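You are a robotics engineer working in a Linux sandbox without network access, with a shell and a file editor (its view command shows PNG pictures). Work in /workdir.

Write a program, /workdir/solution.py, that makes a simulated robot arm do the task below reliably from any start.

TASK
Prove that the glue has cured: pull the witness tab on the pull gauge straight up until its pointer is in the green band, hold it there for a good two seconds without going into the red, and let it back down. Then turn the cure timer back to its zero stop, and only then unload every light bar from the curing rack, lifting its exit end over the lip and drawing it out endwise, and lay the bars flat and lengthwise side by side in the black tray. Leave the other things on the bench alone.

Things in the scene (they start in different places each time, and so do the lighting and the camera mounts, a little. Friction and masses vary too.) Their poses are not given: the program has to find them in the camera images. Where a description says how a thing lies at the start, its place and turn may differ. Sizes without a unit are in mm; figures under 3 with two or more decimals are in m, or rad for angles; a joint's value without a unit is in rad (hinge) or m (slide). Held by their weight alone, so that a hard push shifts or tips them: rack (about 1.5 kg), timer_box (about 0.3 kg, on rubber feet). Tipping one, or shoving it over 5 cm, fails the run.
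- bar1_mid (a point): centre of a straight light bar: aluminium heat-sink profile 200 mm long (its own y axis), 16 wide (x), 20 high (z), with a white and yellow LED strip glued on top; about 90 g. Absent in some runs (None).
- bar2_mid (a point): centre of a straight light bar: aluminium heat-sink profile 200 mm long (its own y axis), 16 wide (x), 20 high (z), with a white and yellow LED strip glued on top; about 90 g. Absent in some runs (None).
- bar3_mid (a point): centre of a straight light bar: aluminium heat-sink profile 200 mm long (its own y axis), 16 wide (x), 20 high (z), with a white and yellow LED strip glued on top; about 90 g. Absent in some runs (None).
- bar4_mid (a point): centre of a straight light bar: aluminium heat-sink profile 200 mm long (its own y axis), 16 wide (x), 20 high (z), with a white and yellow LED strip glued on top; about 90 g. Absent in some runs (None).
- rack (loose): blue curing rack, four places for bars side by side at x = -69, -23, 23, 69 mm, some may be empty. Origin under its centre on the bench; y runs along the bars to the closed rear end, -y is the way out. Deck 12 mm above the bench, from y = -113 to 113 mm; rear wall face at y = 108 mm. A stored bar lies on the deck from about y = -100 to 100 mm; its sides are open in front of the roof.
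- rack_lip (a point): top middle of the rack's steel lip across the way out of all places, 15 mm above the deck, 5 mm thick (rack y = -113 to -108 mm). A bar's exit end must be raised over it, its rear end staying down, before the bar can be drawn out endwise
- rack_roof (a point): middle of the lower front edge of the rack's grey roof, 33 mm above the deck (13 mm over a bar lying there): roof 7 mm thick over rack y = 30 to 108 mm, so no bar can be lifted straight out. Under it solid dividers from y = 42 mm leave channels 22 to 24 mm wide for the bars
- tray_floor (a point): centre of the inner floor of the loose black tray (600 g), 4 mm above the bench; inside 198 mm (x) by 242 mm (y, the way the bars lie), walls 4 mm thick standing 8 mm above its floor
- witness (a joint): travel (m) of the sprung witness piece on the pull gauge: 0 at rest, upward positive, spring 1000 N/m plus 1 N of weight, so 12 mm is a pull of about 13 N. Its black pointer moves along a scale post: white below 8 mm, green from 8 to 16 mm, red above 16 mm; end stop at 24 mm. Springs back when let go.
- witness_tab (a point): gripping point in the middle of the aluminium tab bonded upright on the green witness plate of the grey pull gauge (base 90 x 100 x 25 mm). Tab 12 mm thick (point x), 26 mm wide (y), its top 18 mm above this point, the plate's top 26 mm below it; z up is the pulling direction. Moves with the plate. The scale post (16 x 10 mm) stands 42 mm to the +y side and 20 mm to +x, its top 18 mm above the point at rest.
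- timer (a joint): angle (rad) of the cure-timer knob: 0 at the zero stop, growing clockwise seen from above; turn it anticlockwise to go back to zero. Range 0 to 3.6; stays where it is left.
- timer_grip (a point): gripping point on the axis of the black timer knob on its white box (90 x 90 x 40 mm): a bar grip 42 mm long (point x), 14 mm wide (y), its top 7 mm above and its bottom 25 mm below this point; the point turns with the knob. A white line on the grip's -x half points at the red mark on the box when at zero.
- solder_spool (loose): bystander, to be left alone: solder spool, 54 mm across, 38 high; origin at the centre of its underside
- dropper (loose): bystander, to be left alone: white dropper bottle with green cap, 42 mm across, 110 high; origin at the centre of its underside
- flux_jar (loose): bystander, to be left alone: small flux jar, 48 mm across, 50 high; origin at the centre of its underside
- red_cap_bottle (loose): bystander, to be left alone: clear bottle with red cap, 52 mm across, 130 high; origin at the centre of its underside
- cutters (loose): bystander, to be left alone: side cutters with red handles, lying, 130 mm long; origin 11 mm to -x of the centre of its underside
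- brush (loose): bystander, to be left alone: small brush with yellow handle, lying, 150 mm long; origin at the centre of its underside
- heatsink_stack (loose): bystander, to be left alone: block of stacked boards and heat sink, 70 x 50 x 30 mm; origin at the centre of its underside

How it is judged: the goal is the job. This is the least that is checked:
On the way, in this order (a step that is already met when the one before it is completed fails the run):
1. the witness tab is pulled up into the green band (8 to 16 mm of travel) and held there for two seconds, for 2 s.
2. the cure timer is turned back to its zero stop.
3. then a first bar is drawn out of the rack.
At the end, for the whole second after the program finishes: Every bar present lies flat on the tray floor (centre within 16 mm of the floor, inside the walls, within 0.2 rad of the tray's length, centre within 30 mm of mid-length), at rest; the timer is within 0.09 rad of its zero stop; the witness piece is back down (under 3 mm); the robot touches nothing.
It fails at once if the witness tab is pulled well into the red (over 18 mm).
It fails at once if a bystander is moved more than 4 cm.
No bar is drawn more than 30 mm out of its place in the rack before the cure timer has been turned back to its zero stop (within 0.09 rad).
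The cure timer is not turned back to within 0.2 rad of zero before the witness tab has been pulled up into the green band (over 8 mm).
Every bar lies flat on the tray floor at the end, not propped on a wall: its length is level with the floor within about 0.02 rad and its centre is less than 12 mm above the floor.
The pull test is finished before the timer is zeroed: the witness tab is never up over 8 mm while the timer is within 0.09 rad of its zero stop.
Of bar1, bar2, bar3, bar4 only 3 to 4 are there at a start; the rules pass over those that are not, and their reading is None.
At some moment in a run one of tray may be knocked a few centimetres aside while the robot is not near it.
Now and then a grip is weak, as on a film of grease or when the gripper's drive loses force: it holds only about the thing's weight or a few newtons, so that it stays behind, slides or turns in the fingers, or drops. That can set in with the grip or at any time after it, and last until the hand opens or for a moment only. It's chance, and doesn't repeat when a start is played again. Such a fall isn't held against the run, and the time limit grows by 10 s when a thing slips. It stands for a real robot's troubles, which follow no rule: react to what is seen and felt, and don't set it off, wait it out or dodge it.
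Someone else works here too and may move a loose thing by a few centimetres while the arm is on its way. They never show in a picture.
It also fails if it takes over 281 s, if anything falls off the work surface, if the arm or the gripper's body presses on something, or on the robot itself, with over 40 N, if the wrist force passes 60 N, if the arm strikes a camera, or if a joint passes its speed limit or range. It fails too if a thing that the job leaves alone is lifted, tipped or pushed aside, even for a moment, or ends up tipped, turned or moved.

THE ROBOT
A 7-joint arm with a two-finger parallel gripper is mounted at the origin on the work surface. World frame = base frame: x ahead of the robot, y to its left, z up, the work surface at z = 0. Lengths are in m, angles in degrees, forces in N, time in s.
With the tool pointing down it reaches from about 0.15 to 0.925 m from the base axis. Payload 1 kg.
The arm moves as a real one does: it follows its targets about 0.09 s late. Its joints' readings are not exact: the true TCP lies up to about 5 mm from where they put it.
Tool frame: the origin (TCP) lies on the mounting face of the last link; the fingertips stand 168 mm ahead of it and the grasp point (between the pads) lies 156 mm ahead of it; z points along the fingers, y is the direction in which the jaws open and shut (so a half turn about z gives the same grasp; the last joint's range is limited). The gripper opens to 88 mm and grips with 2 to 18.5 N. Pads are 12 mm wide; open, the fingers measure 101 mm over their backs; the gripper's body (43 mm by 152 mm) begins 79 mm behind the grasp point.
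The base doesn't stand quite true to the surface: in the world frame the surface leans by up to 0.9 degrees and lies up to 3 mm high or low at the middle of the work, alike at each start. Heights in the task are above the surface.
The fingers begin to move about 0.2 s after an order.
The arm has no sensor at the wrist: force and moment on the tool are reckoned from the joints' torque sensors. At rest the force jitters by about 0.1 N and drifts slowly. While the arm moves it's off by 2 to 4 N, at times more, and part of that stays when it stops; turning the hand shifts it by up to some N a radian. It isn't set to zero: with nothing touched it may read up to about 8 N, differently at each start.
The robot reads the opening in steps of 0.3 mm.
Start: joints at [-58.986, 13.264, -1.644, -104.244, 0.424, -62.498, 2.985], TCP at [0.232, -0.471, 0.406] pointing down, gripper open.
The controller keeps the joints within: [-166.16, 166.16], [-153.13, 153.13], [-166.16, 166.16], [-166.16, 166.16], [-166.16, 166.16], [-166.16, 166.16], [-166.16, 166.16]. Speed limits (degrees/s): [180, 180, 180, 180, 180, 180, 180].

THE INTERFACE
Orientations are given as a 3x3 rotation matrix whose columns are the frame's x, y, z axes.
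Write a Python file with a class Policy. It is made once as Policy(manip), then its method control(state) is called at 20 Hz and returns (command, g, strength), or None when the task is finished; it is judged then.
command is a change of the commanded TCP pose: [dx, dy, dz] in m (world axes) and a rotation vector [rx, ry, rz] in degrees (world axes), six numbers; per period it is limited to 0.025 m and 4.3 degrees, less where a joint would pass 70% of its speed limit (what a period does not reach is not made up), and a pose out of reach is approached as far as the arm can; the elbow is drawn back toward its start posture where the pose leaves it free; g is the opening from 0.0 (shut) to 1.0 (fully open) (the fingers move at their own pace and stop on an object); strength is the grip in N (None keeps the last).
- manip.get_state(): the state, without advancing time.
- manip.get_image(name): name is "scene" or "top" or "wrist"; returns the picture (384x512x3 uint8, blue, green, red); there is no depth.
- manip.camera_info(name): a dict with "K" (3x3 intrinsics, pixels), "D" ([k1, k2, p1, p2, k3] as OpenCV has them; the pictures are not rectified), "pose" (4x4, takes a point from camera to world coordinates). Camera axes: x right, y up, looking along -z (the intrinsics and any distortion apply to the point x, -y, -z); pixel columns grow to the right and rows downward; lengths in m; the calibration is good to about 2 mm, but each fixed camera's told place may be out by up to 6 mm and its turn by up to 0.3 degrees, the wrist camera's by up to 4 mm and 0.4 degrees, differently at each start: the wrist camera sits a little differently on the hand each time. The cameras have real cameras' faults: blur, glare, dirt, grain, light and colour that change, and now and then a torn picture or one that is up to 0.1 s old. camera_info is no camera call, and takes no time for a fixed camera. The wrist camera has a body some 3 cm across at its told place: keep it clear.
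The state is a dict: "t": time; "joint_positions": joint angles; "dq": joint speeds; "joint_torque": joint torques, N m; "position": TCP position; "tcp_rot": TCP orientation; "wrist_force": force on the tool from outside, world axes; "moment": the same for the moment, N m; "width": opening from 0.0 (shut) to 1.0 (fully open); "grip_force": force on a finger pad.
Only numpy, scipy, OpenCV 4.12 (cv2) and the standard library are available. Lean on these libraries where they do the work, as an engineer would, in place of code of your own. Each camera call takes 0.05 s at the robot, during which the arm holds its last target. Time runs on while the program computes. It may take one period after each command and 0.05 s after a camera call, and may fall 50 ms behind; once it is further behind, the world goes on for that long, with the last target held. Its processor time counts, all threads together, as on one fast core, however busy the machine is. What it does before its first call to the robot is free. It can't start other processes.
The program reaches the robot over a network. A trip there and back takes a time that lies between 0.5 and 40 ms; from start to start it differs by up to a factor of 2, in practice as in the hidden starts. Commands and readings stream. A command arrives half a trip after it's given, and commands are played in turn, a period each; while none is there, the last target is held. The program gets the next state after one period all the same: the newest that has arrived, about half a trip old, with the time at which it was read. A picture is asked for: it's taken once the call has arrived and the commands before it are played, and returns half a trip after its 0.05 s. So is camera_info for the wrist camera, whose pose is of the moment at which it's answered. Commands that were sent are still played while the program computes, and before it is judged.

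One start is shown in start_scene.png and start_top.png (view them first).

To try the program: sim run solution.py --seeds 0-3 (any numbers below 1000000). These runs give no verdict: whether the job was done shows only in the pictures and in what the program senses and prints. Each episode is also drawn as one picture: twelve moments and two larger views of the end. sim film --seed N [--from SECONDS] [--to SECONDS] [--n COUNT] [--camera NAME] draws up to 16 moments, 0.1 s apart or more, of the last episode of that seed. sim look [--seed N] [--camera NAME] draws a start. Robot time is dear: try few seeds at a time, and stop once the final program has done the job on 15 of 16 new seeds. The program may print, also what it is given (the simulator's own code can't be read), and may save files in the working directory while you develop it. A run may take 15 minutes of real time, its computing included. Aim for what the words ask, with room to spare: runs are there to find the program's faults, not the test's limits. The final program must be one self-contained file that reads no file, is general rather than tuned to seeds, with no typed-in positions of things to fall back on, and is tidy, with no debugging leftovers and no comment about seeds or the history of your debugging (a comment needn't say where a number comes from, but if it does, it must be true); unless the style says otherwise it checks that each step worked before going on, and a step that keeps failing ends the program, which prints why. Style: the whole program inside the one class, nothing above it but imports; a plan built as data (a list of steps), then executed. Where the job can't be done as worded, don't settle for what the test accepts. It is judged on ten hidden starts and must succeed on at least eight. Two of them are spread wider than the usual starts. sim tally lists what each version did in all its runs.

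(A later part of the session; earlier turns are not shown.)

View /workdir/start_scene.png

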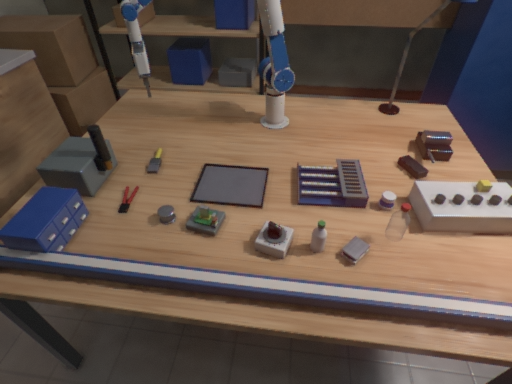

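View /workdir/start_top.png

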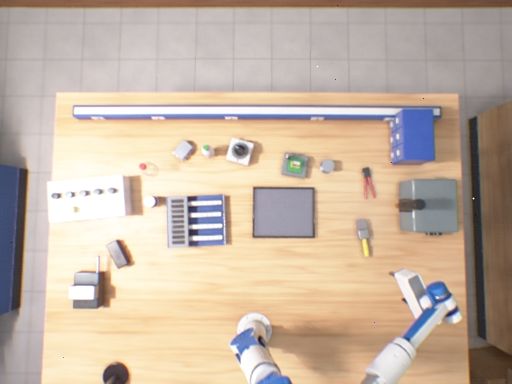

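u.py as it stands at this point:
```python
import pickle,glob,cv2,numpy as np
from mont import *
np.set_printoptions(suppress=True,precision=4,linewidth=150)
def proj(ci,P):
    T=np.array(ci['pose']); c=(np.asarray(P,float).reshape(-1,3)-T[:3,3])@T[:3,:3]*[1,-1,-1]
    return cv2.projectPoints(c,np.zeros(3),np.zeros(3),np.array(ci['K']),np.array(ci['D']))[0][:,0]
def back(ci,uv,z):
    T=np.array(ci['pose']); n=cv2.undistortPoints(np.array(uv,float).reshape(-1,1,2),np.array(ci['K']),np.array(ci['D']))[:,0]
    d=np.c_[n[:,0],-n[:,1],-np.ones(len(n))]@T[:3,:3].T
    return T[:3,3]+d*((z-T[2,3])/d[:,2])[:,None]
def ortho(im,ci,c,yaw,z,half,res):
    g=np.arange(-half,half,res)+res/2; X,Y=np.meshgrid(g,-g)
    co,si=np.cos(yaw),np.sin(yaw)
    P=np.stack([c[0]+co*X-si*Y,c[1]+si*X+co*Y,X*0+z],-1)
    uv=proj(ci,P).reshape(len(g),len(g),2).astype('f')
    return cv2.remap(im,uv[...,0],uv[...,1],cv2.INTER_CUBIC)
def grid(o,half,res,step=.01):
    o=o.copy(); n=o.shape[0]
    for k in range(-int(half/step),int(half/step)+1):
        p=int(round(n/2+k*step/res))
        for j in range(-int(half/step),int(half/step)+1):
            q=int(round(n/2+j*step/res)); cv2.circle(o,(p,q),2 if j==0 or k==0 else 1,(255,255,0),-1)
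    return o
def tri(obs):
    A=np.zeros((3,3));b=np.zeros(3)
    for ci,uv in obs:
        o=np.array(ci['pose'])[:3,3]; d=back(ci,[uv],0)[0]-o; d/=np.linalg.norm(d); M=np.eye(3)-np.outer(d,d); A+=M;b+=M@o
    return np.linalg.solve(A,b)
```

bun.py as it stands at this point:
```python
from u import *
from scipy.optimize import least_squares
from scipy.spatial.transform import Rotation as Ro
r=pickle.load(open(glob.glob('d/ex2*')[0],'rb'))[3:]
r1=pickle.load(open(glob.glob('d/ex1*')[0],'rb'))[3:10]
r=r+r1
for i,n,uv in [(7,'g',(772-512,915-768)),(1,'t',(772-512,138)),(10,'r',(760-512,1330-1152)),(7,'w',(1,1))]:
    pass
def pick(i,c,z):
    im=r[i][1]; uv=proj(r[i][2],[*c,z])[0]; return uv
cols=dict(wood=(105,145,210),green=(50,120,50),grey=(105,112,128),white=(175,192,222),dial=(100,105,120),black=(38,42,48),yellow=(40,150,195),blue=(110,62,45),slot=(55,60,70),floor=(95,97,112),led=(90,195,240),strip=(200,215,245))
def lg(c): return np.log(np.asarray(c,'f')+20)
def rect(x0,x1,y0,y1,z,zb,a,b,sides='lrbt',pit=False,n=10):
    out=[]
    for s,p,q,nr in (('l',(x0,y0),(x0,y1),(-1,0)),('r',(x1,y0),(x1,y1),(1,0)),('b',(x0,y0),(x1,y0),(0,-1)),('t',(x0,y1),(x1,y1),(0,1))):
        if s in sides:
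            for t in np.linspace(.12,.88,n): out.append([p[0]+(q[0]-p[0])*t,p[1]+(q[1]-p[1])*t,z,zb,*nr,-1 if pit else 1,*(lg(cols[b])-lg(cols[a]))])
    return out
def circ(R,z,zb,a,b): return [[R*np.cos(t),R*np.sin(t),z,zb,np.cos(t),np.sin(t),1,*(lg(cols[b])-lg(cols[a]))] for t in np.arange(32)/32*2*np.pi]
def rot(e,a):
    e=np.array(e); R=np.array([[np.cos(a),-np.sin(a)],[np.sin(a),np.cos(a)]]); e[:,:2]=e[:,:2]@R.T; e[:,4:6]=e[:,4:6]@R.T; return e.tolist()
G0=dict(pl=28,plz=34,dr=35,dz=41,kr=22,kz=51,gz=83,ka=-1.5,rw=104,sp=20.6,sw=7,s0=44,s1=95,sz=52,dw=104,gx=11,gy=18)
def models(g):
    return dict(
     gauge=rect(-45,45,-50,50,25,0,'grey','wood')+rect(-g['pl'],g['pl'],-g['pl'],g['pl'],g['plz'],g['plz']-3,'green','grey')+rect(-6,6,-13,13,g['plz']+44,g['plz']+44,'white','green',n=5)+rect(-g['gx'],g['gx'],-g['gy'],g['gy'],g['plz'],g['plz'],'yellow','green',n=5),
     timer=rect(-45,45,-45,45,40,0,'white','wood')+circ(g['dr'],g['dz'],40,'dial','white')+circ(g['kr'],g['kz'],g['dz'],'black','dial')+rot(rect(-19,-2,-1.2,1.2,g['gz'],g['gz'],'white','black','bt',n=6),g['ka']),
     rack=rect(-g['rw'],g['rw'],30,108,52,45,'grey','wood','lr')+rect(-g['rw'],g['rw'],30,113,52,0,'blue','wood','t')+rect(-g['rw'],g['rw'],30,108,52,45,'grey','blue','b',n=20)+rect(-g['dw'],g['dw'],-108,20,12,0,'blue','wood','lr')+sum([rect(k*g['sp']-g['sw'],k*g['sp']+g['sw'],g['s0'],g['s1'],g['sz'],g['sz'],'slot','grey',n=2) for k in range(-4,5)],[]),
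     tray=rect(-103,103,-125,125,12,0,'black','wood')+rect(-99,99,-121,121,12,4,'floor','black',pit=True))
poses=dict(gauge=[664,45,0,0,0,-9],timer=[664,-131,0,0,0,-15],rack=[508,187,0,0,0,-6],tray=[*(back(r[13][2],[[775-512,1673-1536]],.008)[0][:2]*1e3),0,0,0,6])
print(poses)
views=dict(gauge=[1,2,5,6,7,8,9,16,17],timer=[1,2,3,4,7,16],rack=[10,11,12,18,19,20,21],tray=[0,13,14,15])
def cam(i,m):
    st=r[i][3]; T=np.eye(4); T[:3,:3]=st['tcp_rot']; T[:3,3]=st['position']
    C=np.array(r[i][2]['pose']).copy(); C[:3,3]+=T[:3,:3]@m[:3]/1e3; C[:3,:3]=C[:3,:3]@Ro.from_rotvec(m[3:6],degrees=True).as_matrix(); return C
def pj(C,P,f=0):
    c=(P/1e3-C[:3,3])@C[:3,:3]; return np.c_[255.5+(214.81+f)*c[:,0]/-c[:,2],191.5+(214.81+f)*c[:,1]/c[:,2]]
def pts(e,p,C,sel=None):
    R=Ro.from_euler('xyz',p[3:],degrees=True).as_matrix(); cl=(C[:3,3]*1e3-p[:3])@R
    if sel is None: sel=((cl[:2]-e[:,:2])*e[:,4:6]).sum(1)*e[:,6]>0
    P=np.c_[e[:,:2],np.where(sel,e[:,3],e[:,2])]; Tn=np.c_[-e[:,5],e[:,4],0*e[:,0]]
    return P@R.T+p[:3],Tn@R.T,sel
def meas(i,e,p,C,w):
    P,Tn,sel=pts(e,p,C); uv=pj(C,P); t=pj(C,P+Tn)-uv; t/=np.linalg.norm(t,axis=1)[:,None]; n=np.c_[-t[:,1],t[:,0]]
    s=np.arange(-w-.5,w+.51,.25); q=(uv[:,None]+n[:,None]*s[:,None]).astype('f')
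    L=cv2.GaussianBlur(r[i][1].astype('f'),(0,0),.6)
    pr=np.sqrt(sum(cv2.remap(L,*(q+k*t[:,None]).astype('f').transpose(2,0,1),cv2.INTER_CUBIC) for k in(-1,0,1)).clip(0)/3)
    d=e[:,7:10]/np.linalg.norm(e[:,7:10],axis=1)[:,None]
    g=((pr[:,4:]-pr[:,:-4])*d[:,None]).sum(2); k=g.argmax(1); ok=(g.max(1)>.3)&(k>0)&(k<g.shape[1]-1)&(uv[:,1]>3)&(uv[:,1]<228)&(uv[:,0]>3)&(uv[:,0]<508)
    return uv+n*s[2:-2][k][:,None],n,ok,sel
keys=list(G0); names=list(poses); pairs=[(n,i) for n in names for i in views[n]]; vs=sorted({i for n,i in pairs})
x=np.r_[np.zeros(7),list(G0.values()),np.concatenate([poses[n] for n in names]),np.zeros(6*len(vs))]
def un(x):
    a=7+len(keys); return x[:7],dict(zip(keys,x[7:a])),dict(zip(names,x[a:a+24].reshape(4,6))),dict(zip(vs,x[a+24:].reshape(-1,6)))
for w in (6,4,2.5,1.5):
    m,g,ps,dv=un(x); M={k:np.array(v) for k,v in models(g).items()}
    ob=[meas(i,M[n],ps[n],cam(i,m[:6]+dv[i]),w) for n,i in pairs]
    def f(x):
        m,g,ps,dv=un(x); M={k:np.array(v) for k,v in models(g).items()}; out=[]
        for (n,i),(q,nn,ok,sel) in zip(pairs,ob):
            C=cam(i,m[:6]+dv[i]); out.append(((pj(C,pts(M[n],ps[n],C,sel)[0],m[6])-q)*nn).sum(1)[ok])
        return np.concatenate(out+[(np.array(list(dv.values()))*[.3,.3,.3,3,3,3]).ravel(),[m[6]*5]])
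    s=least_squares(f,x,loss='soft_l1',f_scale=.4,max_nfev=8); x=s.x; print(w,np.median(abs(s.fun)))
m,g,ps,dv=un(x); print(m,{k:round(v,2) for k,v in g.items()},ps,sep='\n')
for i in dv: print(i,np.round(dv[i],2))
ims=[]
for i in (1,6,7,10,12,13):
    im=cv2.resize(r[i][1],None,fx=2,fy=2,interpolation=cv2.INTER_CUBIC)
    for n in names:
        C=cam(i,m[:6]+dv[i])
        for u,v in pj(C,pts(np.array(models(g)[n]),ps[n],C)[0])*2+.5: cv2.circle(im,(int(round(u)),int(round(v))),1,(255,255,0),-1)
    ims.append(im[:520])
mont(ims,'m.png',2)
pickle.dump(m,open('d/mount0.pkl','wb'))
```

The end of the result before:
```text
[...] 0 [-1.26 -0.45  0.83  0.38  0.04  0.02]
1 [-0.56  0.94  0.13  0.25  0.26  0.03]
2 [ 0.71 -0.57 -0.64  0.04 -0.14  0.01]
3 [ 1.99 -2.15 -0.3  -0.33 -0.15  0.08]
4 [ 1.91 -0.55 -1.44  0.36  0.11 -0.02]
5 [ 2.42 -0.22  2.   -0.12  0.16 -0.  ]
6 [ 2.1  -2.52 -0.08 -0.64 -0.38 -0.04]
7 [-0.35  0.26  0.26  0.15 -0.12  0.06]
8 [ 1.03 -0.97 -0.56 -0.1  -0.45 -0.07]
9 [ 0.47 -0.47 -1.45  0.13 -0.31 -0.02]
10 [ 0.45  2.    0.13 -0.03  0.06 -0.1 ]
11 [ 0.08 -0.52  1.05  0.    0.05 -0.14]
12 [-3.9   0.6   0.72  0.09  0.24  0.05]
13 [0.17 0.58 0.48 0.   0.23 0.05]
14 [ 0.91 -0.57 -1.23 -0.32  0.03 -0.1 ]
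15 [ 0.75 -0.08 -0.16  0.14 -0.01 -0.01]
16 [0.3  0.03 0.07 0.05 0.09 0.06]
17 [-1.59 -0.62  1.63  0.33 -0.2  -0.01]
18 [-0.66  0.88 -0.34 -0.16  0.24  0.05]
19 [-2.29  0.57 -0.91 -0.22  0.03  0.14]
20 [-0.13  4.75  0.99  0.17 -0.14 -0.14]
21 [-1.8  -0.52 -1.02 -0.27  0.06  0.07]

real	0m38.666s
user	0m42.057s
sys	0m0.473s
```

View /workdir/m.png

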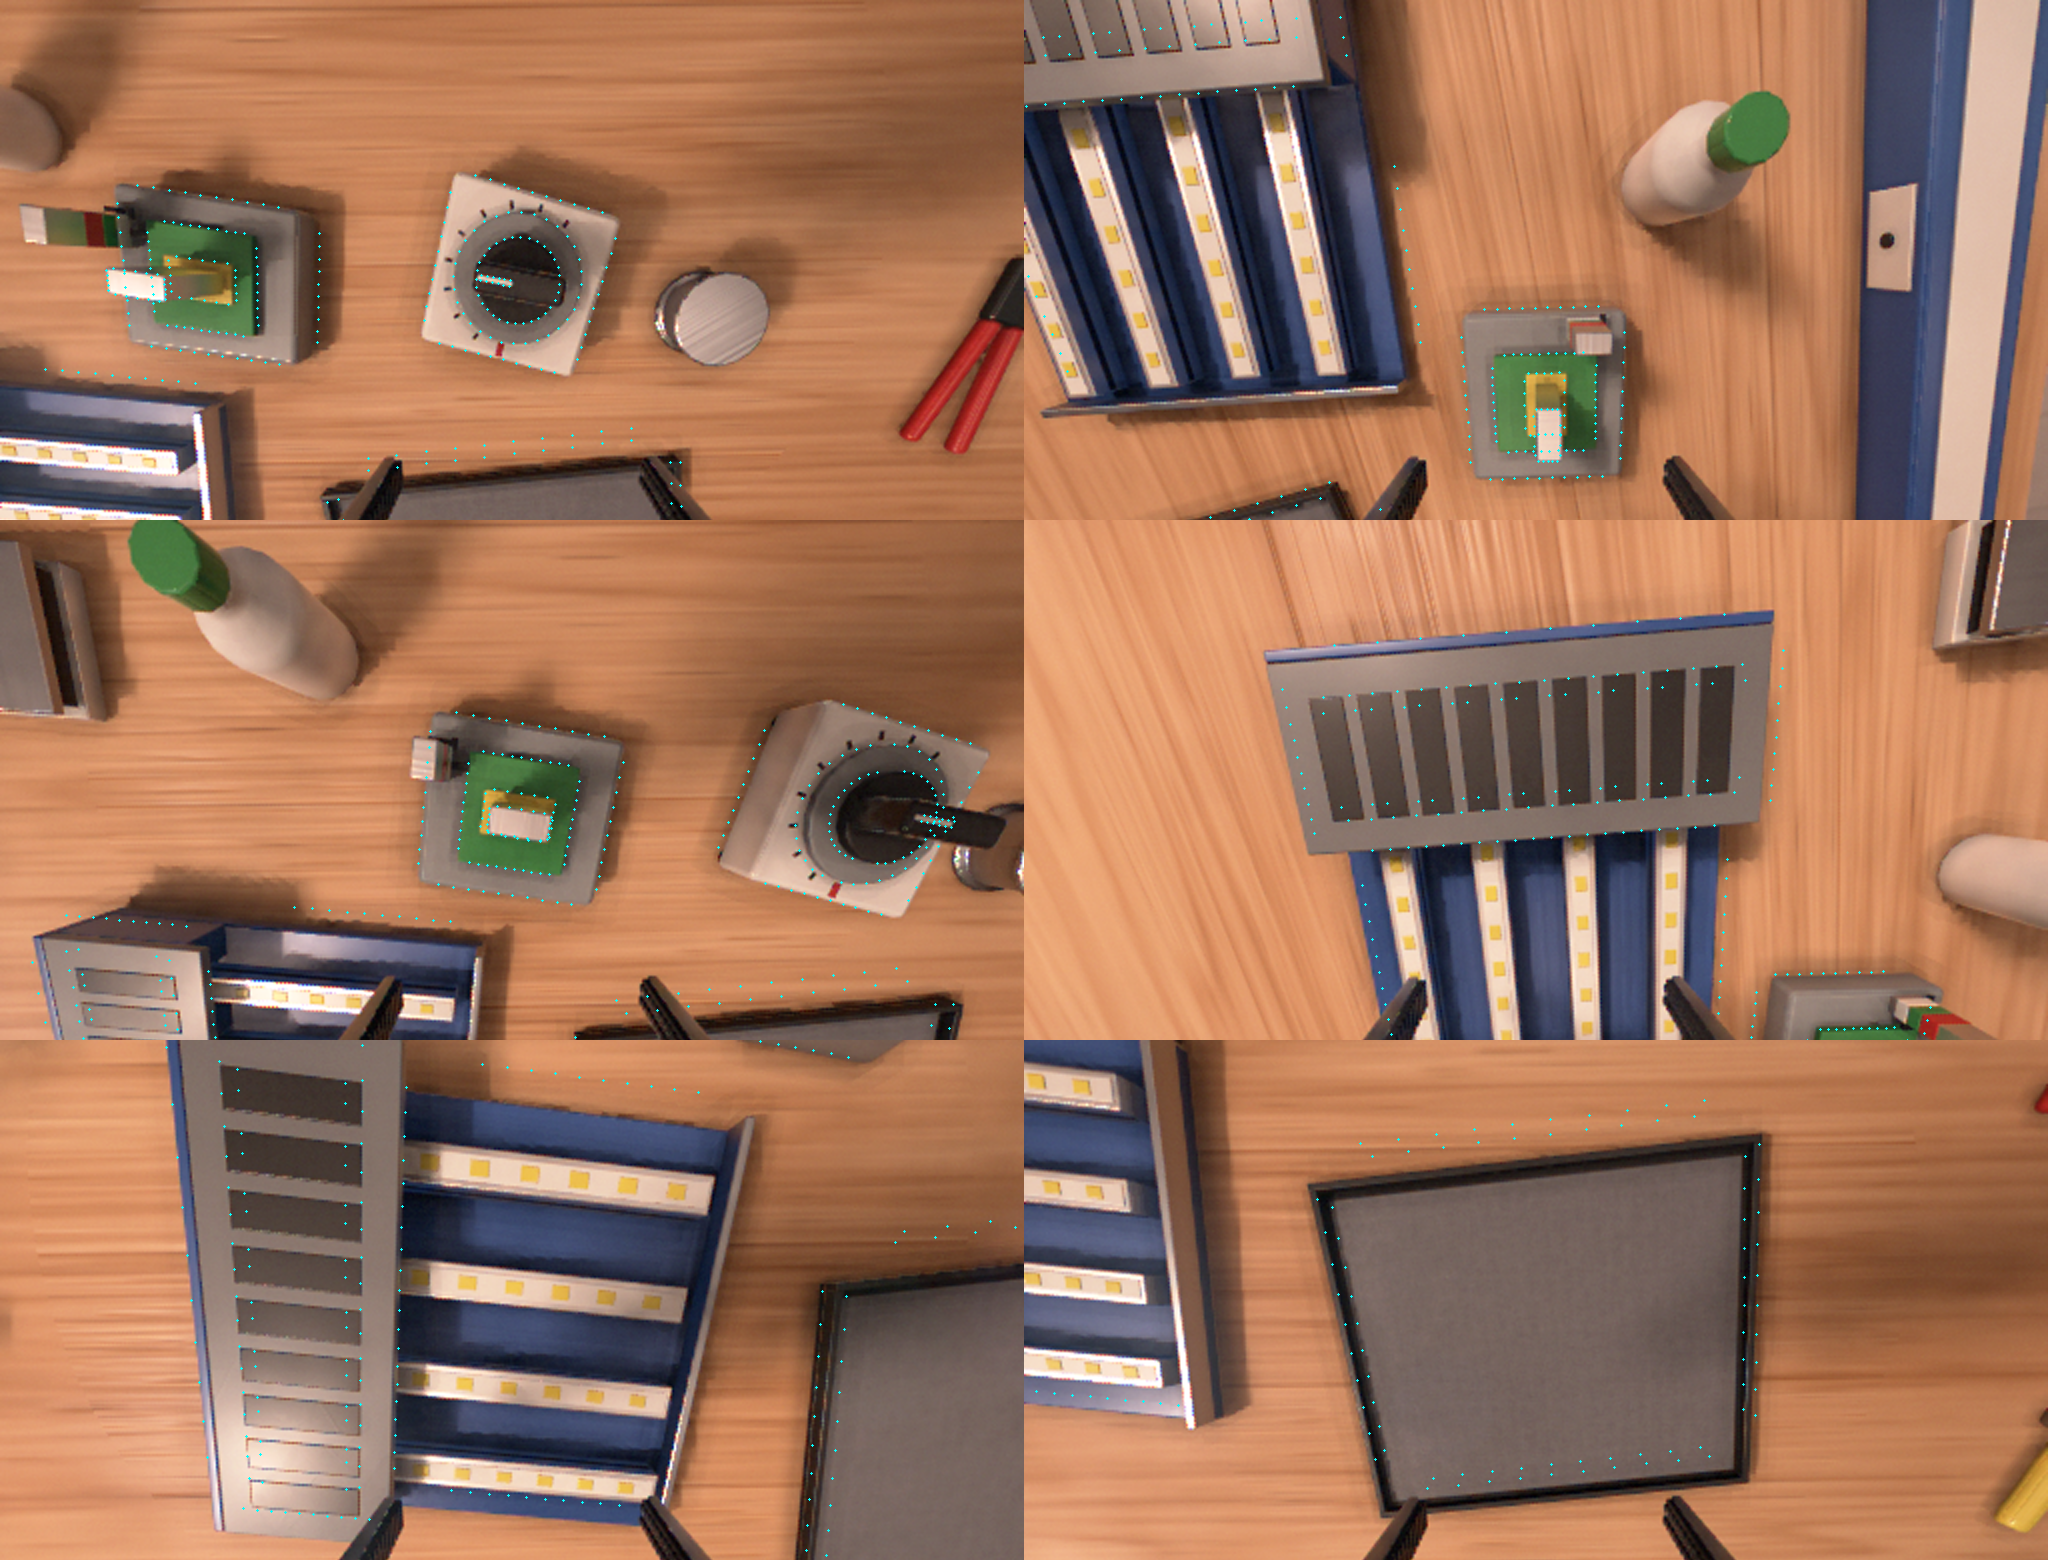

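```bash
cd /workdir; python3 -c "
from u import *
r=pickle.load(open(glob.glob('d/ex2*')[0],'rb'))[3:]
P=back(r[13][2],np.array([[1310,1186],[1762,1134],[1748,1481],[1381,1517]])/2-[512,520],.012);print(P,P.mean(0),np.linalg.norm(P-np.roll(P,1,0),axis=1))
P=back(r[10][2],np.array([[1265,652],[1774,611],[1760,821],[1309,855]])/2-[512,260],.052);print(P,P.mean(0),np.linalg.norm(P-np.roll(P,1,0),axis=1))
"
sed -i "s/rack=\[508,187,0,0,0,-6\],tray=.*/rack=[500,187,0,0,0,-7],tray=[433,-127,0,0,0,5])/; s/for w in (6,4,2.5,1.5)/for w in (7,5,4,3,2,1.5)/; s/rect(-45,45,-45,45,40,0,/rect(-45,45,-45,45,g['bz'],3,/; s/G0=dict(/G0=dict(bz=43,/; s/dz=41,kr=22,kz=51,gz=83/dz=45,kr=22,kz=55,gz=88/; s/g\['dz'\],40,/g['dz'],g['bz'],/" bun.py; python3 bun.py
```

View /workdir/m.png

```text
[[ 0.5152  0.009   0.012 ]
 [ 0.5412 -0.2411  0.012 ]
 [ 0.3367 -0.2615  0.012 ]
 [ 0.3092 -0.0111  0.012 ]] [ 0.4256 -0.1262  0.012 ] [0.207  0.2514 0.2055 0.252 ]
[[0.4093 0.3106 0.052 ]
 [0.6157 0.2894 0.052 ]
 [0.6076 0.2064 0.052 ]
 [0.4007 0.2268 0.052 ]] [0.5083 0.2583 0.052 ] [0.0843 0.2075 0.0834 0.2079]
{'gauge': [664, 45, 0, 0, 0, -9], 'timer': [664, -131, 0, 0, 0, -15], 'rack': [500, 187, 0, 0, 0, -7], 'tray': [433, -127, 0, 0, 0, 5]}
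7 0.6974247285565551
5 0.48272222384290486
4 0.4233889114840452
3 0.3092772720212443
2 0.2402085078497188
1.5 0.24484120518105243
[ 4.8189  0.0657  1.1882 -0.2732  0.0173 -1.2507  0.6644]
{'bz': np.float64(34.2), 'pl': np.float64(28.21), 'plz': np.float64(31.74), 'dr': np.float64(33.47), 'dz': np.float64(43.71), 'kr': np.float64(21.16), 'kz': np.float64(50.91), 'gz': np.float64(83.79), 'ka': np.float64(-1.03), 'rw': np.float64(102.58), 'sp': np.float64(20.06), 'sw': np.float64(6.99), 's0': np.float64(44.01), 's1': np.float64(94.17), 'sz': np.float64(53.37), 'dw': np.float64(101.84), 'gx': np.float64(10.86), 'gy': np.float64(17.89)}
{'gauge': array([669.7993,  42.9034,   2.6455,  -0.454 ,  -0.5911,  -9.1637]), 'timer': array([ 665.6741, -130.5221,    4.0245,    0.4609,    0.4046,  -15.9125]), 'rack': array([501.8116, 191.1598,   1.5885,   0.2853,   0.0546,  -6.9841]), 'tray': array([ 430.8811, -126.3563,   -7.0521,   -0.1876,    1.4313,    4.7065])}
0 [ 0.27  0.62 -3.13  0.05  0.02  0.06]
1 [-0.89 -0.52 -0.36  0.12  0.16 -0.  ]
2 [-0.28 -0.87 -0.86  0.    0.01  0.08]
3 [ 0.91  0.14 -0.68 -0.05  0.06  0.02]
4 [ 0.39 -0.52 -0.51 -0.28  0.03 -0.1 ]
5 [-0.23 -0.91  0.63 -0.02 -0.07  0.01]
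6 [ 0.07  0.19 -1.45 -0.34 -0.11  0.07]
7 [-0.16  0.89  0.62 -0.   -0.04  0.05]
8 [ 0.04  1.   -0.5  -0.09 -0.04 -0.01]
9 [-0.49  0.5  -1.51  0.1  -0.15 -0.07]
10 [-0.08  0.77 -0.7   0.    0.07  0.11]
11 [ 0.07  0.53 -0.81 -0.05  0.07 -0.  ]
12 [ 0.33 -2.47 -0.77 -0.02 -0.62 -0.22]
13 [-0.57  0.09  1.54 -0.07  0.07 -0.05]
14 [ 1.39 -1.13  2.16 -0.03 -0.    0.04]
15 [ 1.6   0.43 -0.7   0.01  0.03  0.02]
16 [-0.19 -0.11  0.34  0.02  0.24  0.04]
17 [ 0.26  0.49  7.83  0.01  0.04 -0.06]
18 [ 0.05 -0.24  0.44  0.04  0.04 -0.01]
19 [-0.52 -0.55  0.25  0.12  0.   -0.04]
20 [-0.36 -0.24 -0.29  0.15 -0.03  0.07]
21 [ 0.37  0.24  0.84  0.28  0.06 -0.09]
```

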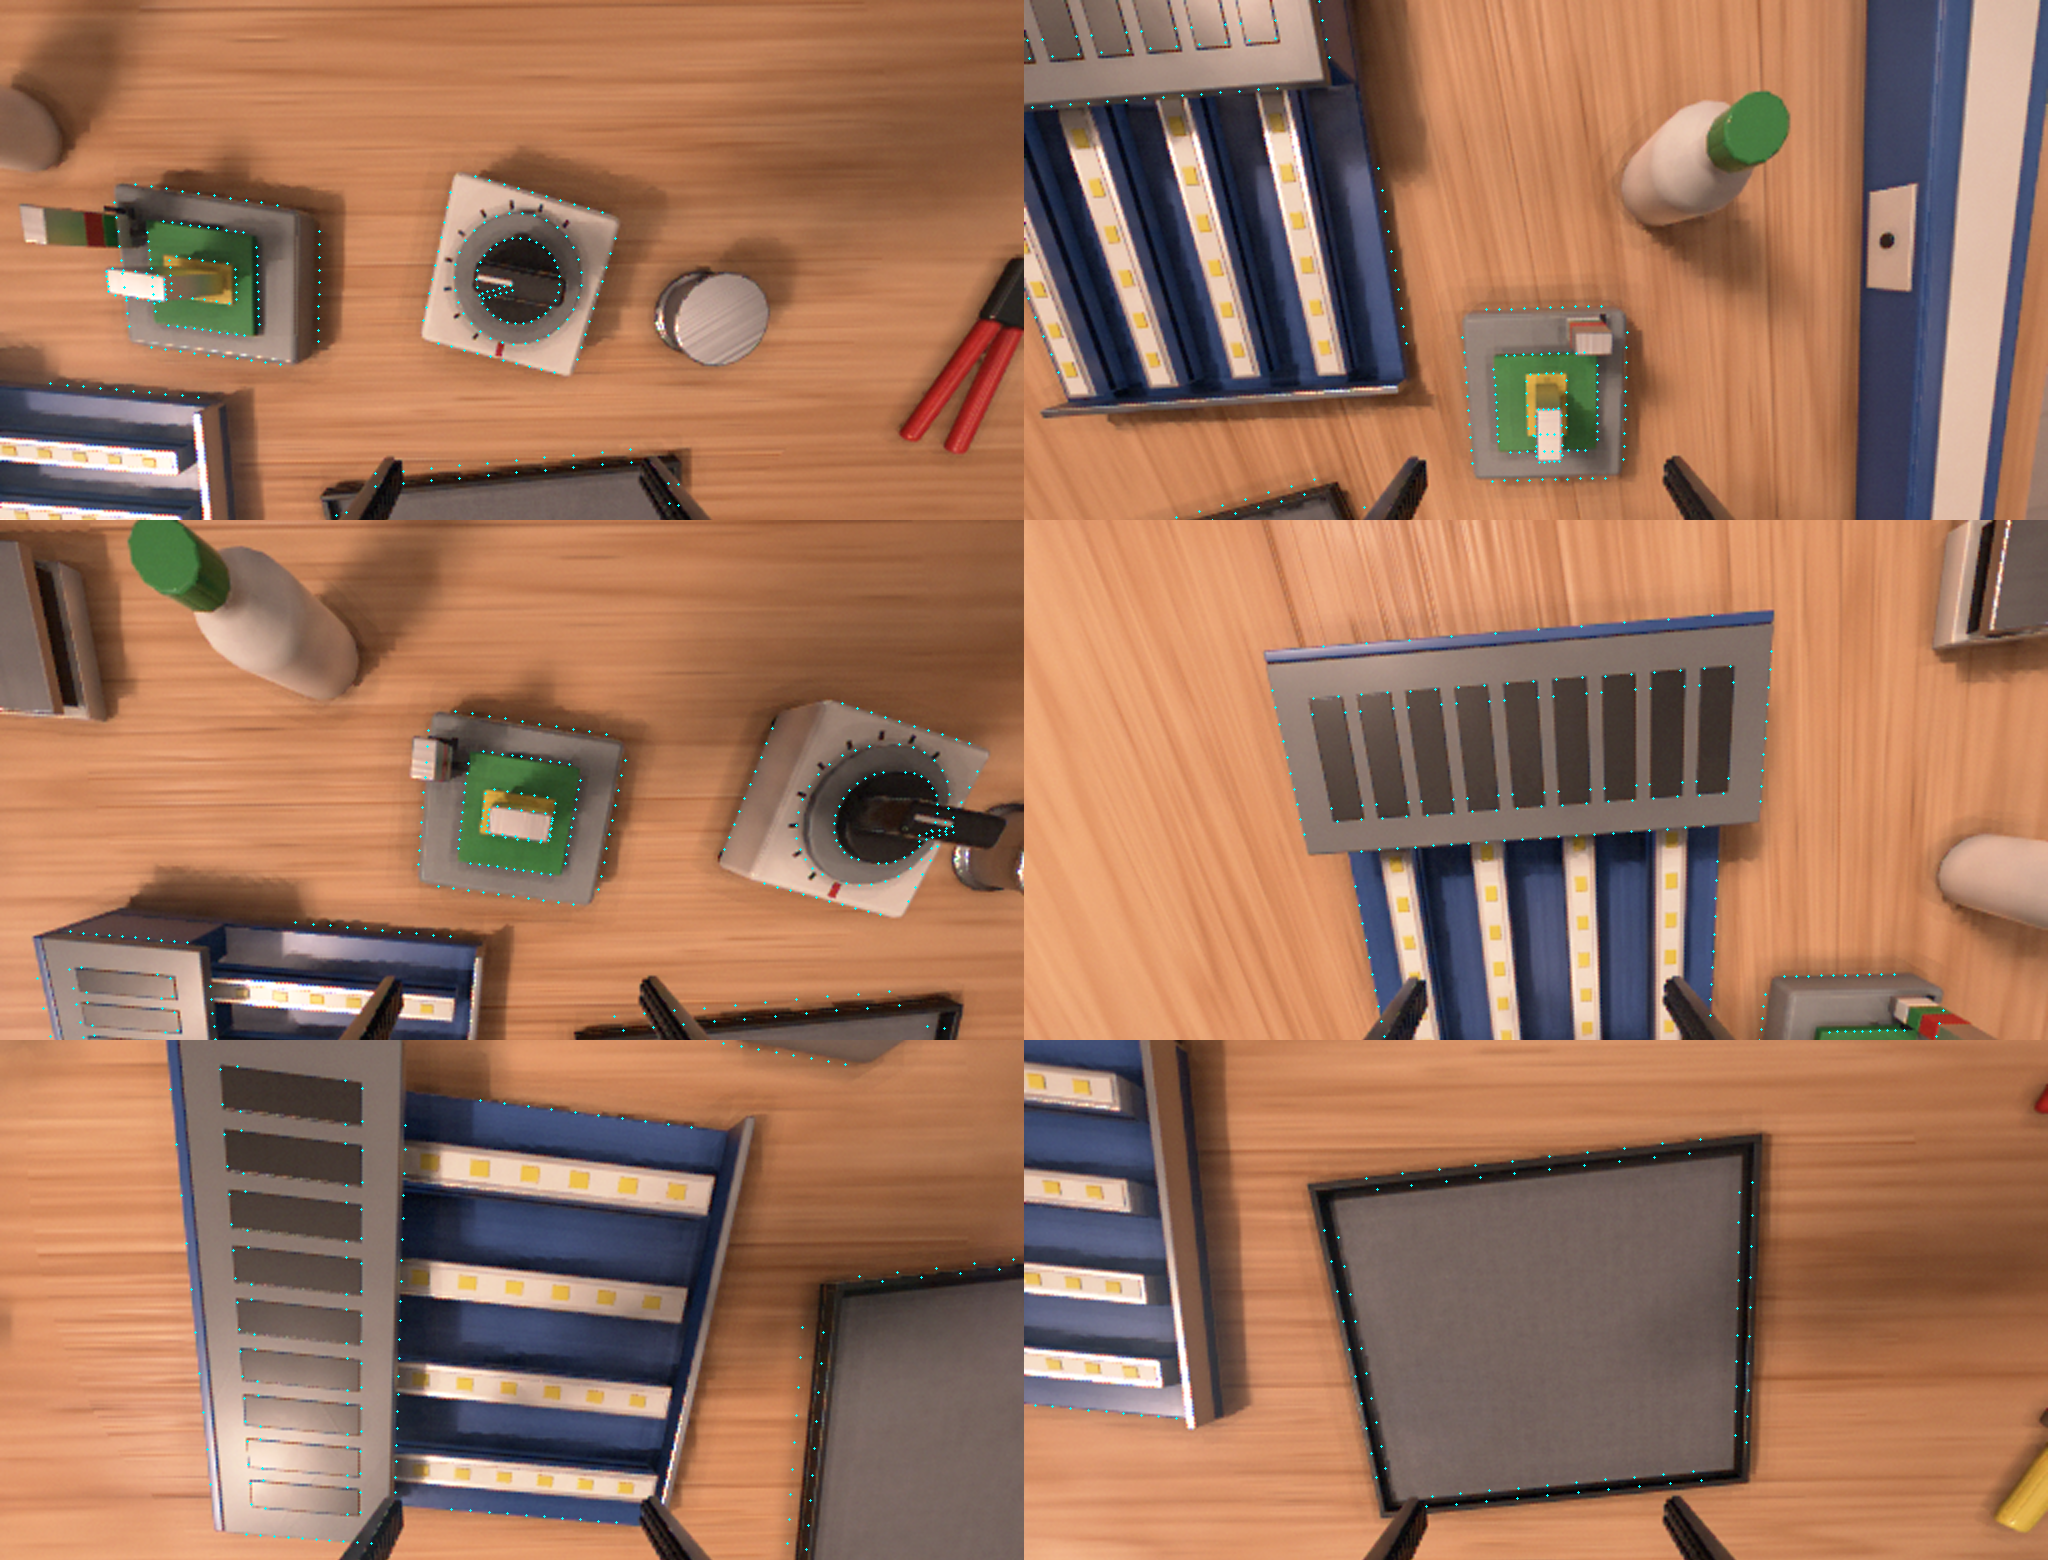

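```bash
cd /workdir; python3 - <<'E'
s=open('bun.py').read()
s=s.replace("s=least_squares(f,x,loss='soft_l1',f_scale=.4,max_nfev=8); x=s.x; print(w,np.median(abs(s.fun)))","""f0=f(x); J=np.array([(f(x+np.eye(len(x))[k]*1e-3)-f0)/1e-3 for k in range(len(x))]).T; d=np.zeros(len(x)); W=np.ones(len(f0))
    for _ in range(15):
        d=-np.linalg.solve(J.T@(J*W[:,None])+1e-3*np.eye(len(x)),J.T@(W*f0)); W=1/(1+((f0+J@d)/(w/4))**2); W[-6*len(vs)-1:]=1
    x=x+d; print(w,np.median(abs(f(x))))""").replace("(7,5,4,3,2,1.5)","(7,6,5,4,3,2,2,1.5,1.5)").replace("tray=[433,-127","tray=[426,-127")
s=s.replace("[.3,.3,.3,3,3,3]","[1,1,1,10,10,10]")
s=s.replace("m,g,ps,dv=un(x); M={k:np.array(v) for k,v in models(g).items()}\n    ob","x[7+keys.index('ka')]=-1.49 if w>2 else x[7+keys.index('ka')]; m,g,ps,dv=un(x); M={k:np.array(v) for k,v in models(g).items()}\n    ob")
open('bun.py','w').write(s)
E
python3 bun.py | sed 's/np.float64//g'; python3 -c "
from u import *
r=pickle.load(open(glob.glob('d/ex2*')[0],'rb'))[3:]
im=r[0][1]; st=r[0][3]; ci=r[0][2]
o=cv2.resize(im[215:345,110:410],None,fx=6,fy=6,interpolation=cv2.INTER_CUBIC)
for x in(-6,6):
  for y in(-50.5,-44,44,50.5):
    for z in (168,158,148,138,128):
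      u,v=(proj(ci,st['position']+st['tcp_rot']@np.array([x,y,z])/1e3)[0]-[110,215]+.5)*6; cv2.circle(o,(int(u),int(v)),2,(255,255,0) if x>0 else (0,255,0),-1)
cv2.imwrite('f.png',o)
g=im.astype(float).sum(2)
for u in (20,60,260,450,490): print(u,g[325:335,u-3:u+4].mean(1).round())
"
```

View /workdir/m.png

View /workdir/f.png

```text
{'gauge': [664, 45, 0, 0, 0, -9], 'timer': [664, -131, 0, 0, 0, -15], 'rack': [500, 187, 0, 0, 0, -7], 'tray': [426, -127, 0, 0, 0, 5]}
7 0.36180044407057244
6 0.3450418488828828
5 0.28918019457802663
4 0.2817554059600015
3 0.2636593290286541
2 0.2321636813578543
2 0.24106504898786021
1.5 0.22230852142499263
1.5 0.23017186809290377
[ 4.1769 -0.2859 -1.5948 -0.1506 -0.0247 -1.1548 -0.0009]
{'bz': (36.87), 'pl': (28.28), 'plz': (33.08), 'dr': (33.51), 'dz': (46.7), 'kr': (21.31), 'kz': (52.89), 'gz': (84.82), 'ka': (-1.5), 'rw': (102.63), 'sp': (20.1), 'sw': (7.03), 's0': (44.02), 's1': (94.27), 'sz': (53.27), 'dw': (102.04), 'gx': (11.26), 'gy': (18.36)}
{'gauge': array([668.8771,  44.3459,   1.2896,  -0.0446,  -0.1685,  -9.4197]), 'timer': array([ 665.8803, -131.2744,    3.8496,    0.2061,    0.0783,  -15.7558]), 'rack': array([501.5515, 191.3839,   4.2494,   0.4729,   0.025 ,  -6.8976]), 'tray': array([ 427.4356, -126.3307,   -4.8556,   -0.0865,   -1.1357,    4.7474])}
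0 [-0.12  0.03  0.23 -0.01 -0.01 -0.  ]
1 [-0.22 -0.24  0.02 -0.01  0.03 -0.01]
2 [-0.15 -0.14  0.05 -0.   -0.01 -0.04]
3 [ 0.29  0.19 -0.11  0.01 -0.01  0.  ]
4 [ 0.03 -0.36 -0.13 -0.    0.01 -0.01]
5 [ 0.24 -0.34 -0.17  0.    0.01  0.  ]
6 [ 0.11 -0.    0.07 -0.   -0.   -0.  ]
7 [-0.1   0.31  0.17 -0.   -0.01  0.03]
8 [ 0.05  0.29 -0.17 -0.01 -0.01 -0.  ]
9 [ 0.05  0.28 -0.08  0.   -0.01 -0.  ]
10 [ 0.06  0.26 -0.34  0.   -0.    0.01]
11 [ 0.07  0.32 -0.42 -0.    0.01 -0.03]
12 [ 0.18  0.13  0.09  0.02 -0.01  0.  ]
13 [-0.26  0.04  0.27 -0.01 -0.   -0.01]
14 [ 0.04 -0.2  -0.06  0.    0.01  0.  ]
15 [ 0.57 -0.   -0.44  0.03  0.    0.  ]
16 [-0.24 -0.4   0.18 -0.01  0.02  0.02]
17 [-0.38  0.14  0.16 -0.01 -0.02 -0.  ]
18 [-0.18 -0.02  0.15 -0.01  0.    0.  ]
19 [-0.19 -0.    0.11 -0.   -0.   -0.  ]
20 [ 0.09 -0.34 -0.04  0.01  0.    0.02]
21 [ 0.06  0.08  0.45  0.01 -0.01 -0.01]
20 [383. 377. 374. 363. 354. 343. 340. 347. 349. 334.]
60 [102. 100. 104. 105. 166. 212. 244. 269. 267. 265.]
260 [281. 273. 273. 269. 248. 250. 256. 255. 255. 259.]
450 [ 85. 110. 177. 215. 234. 233. 238. 235. 236. 239.]
490 [ 81. 121. 197. 229. 242. 241. 241. 241. 240. 239.]
```

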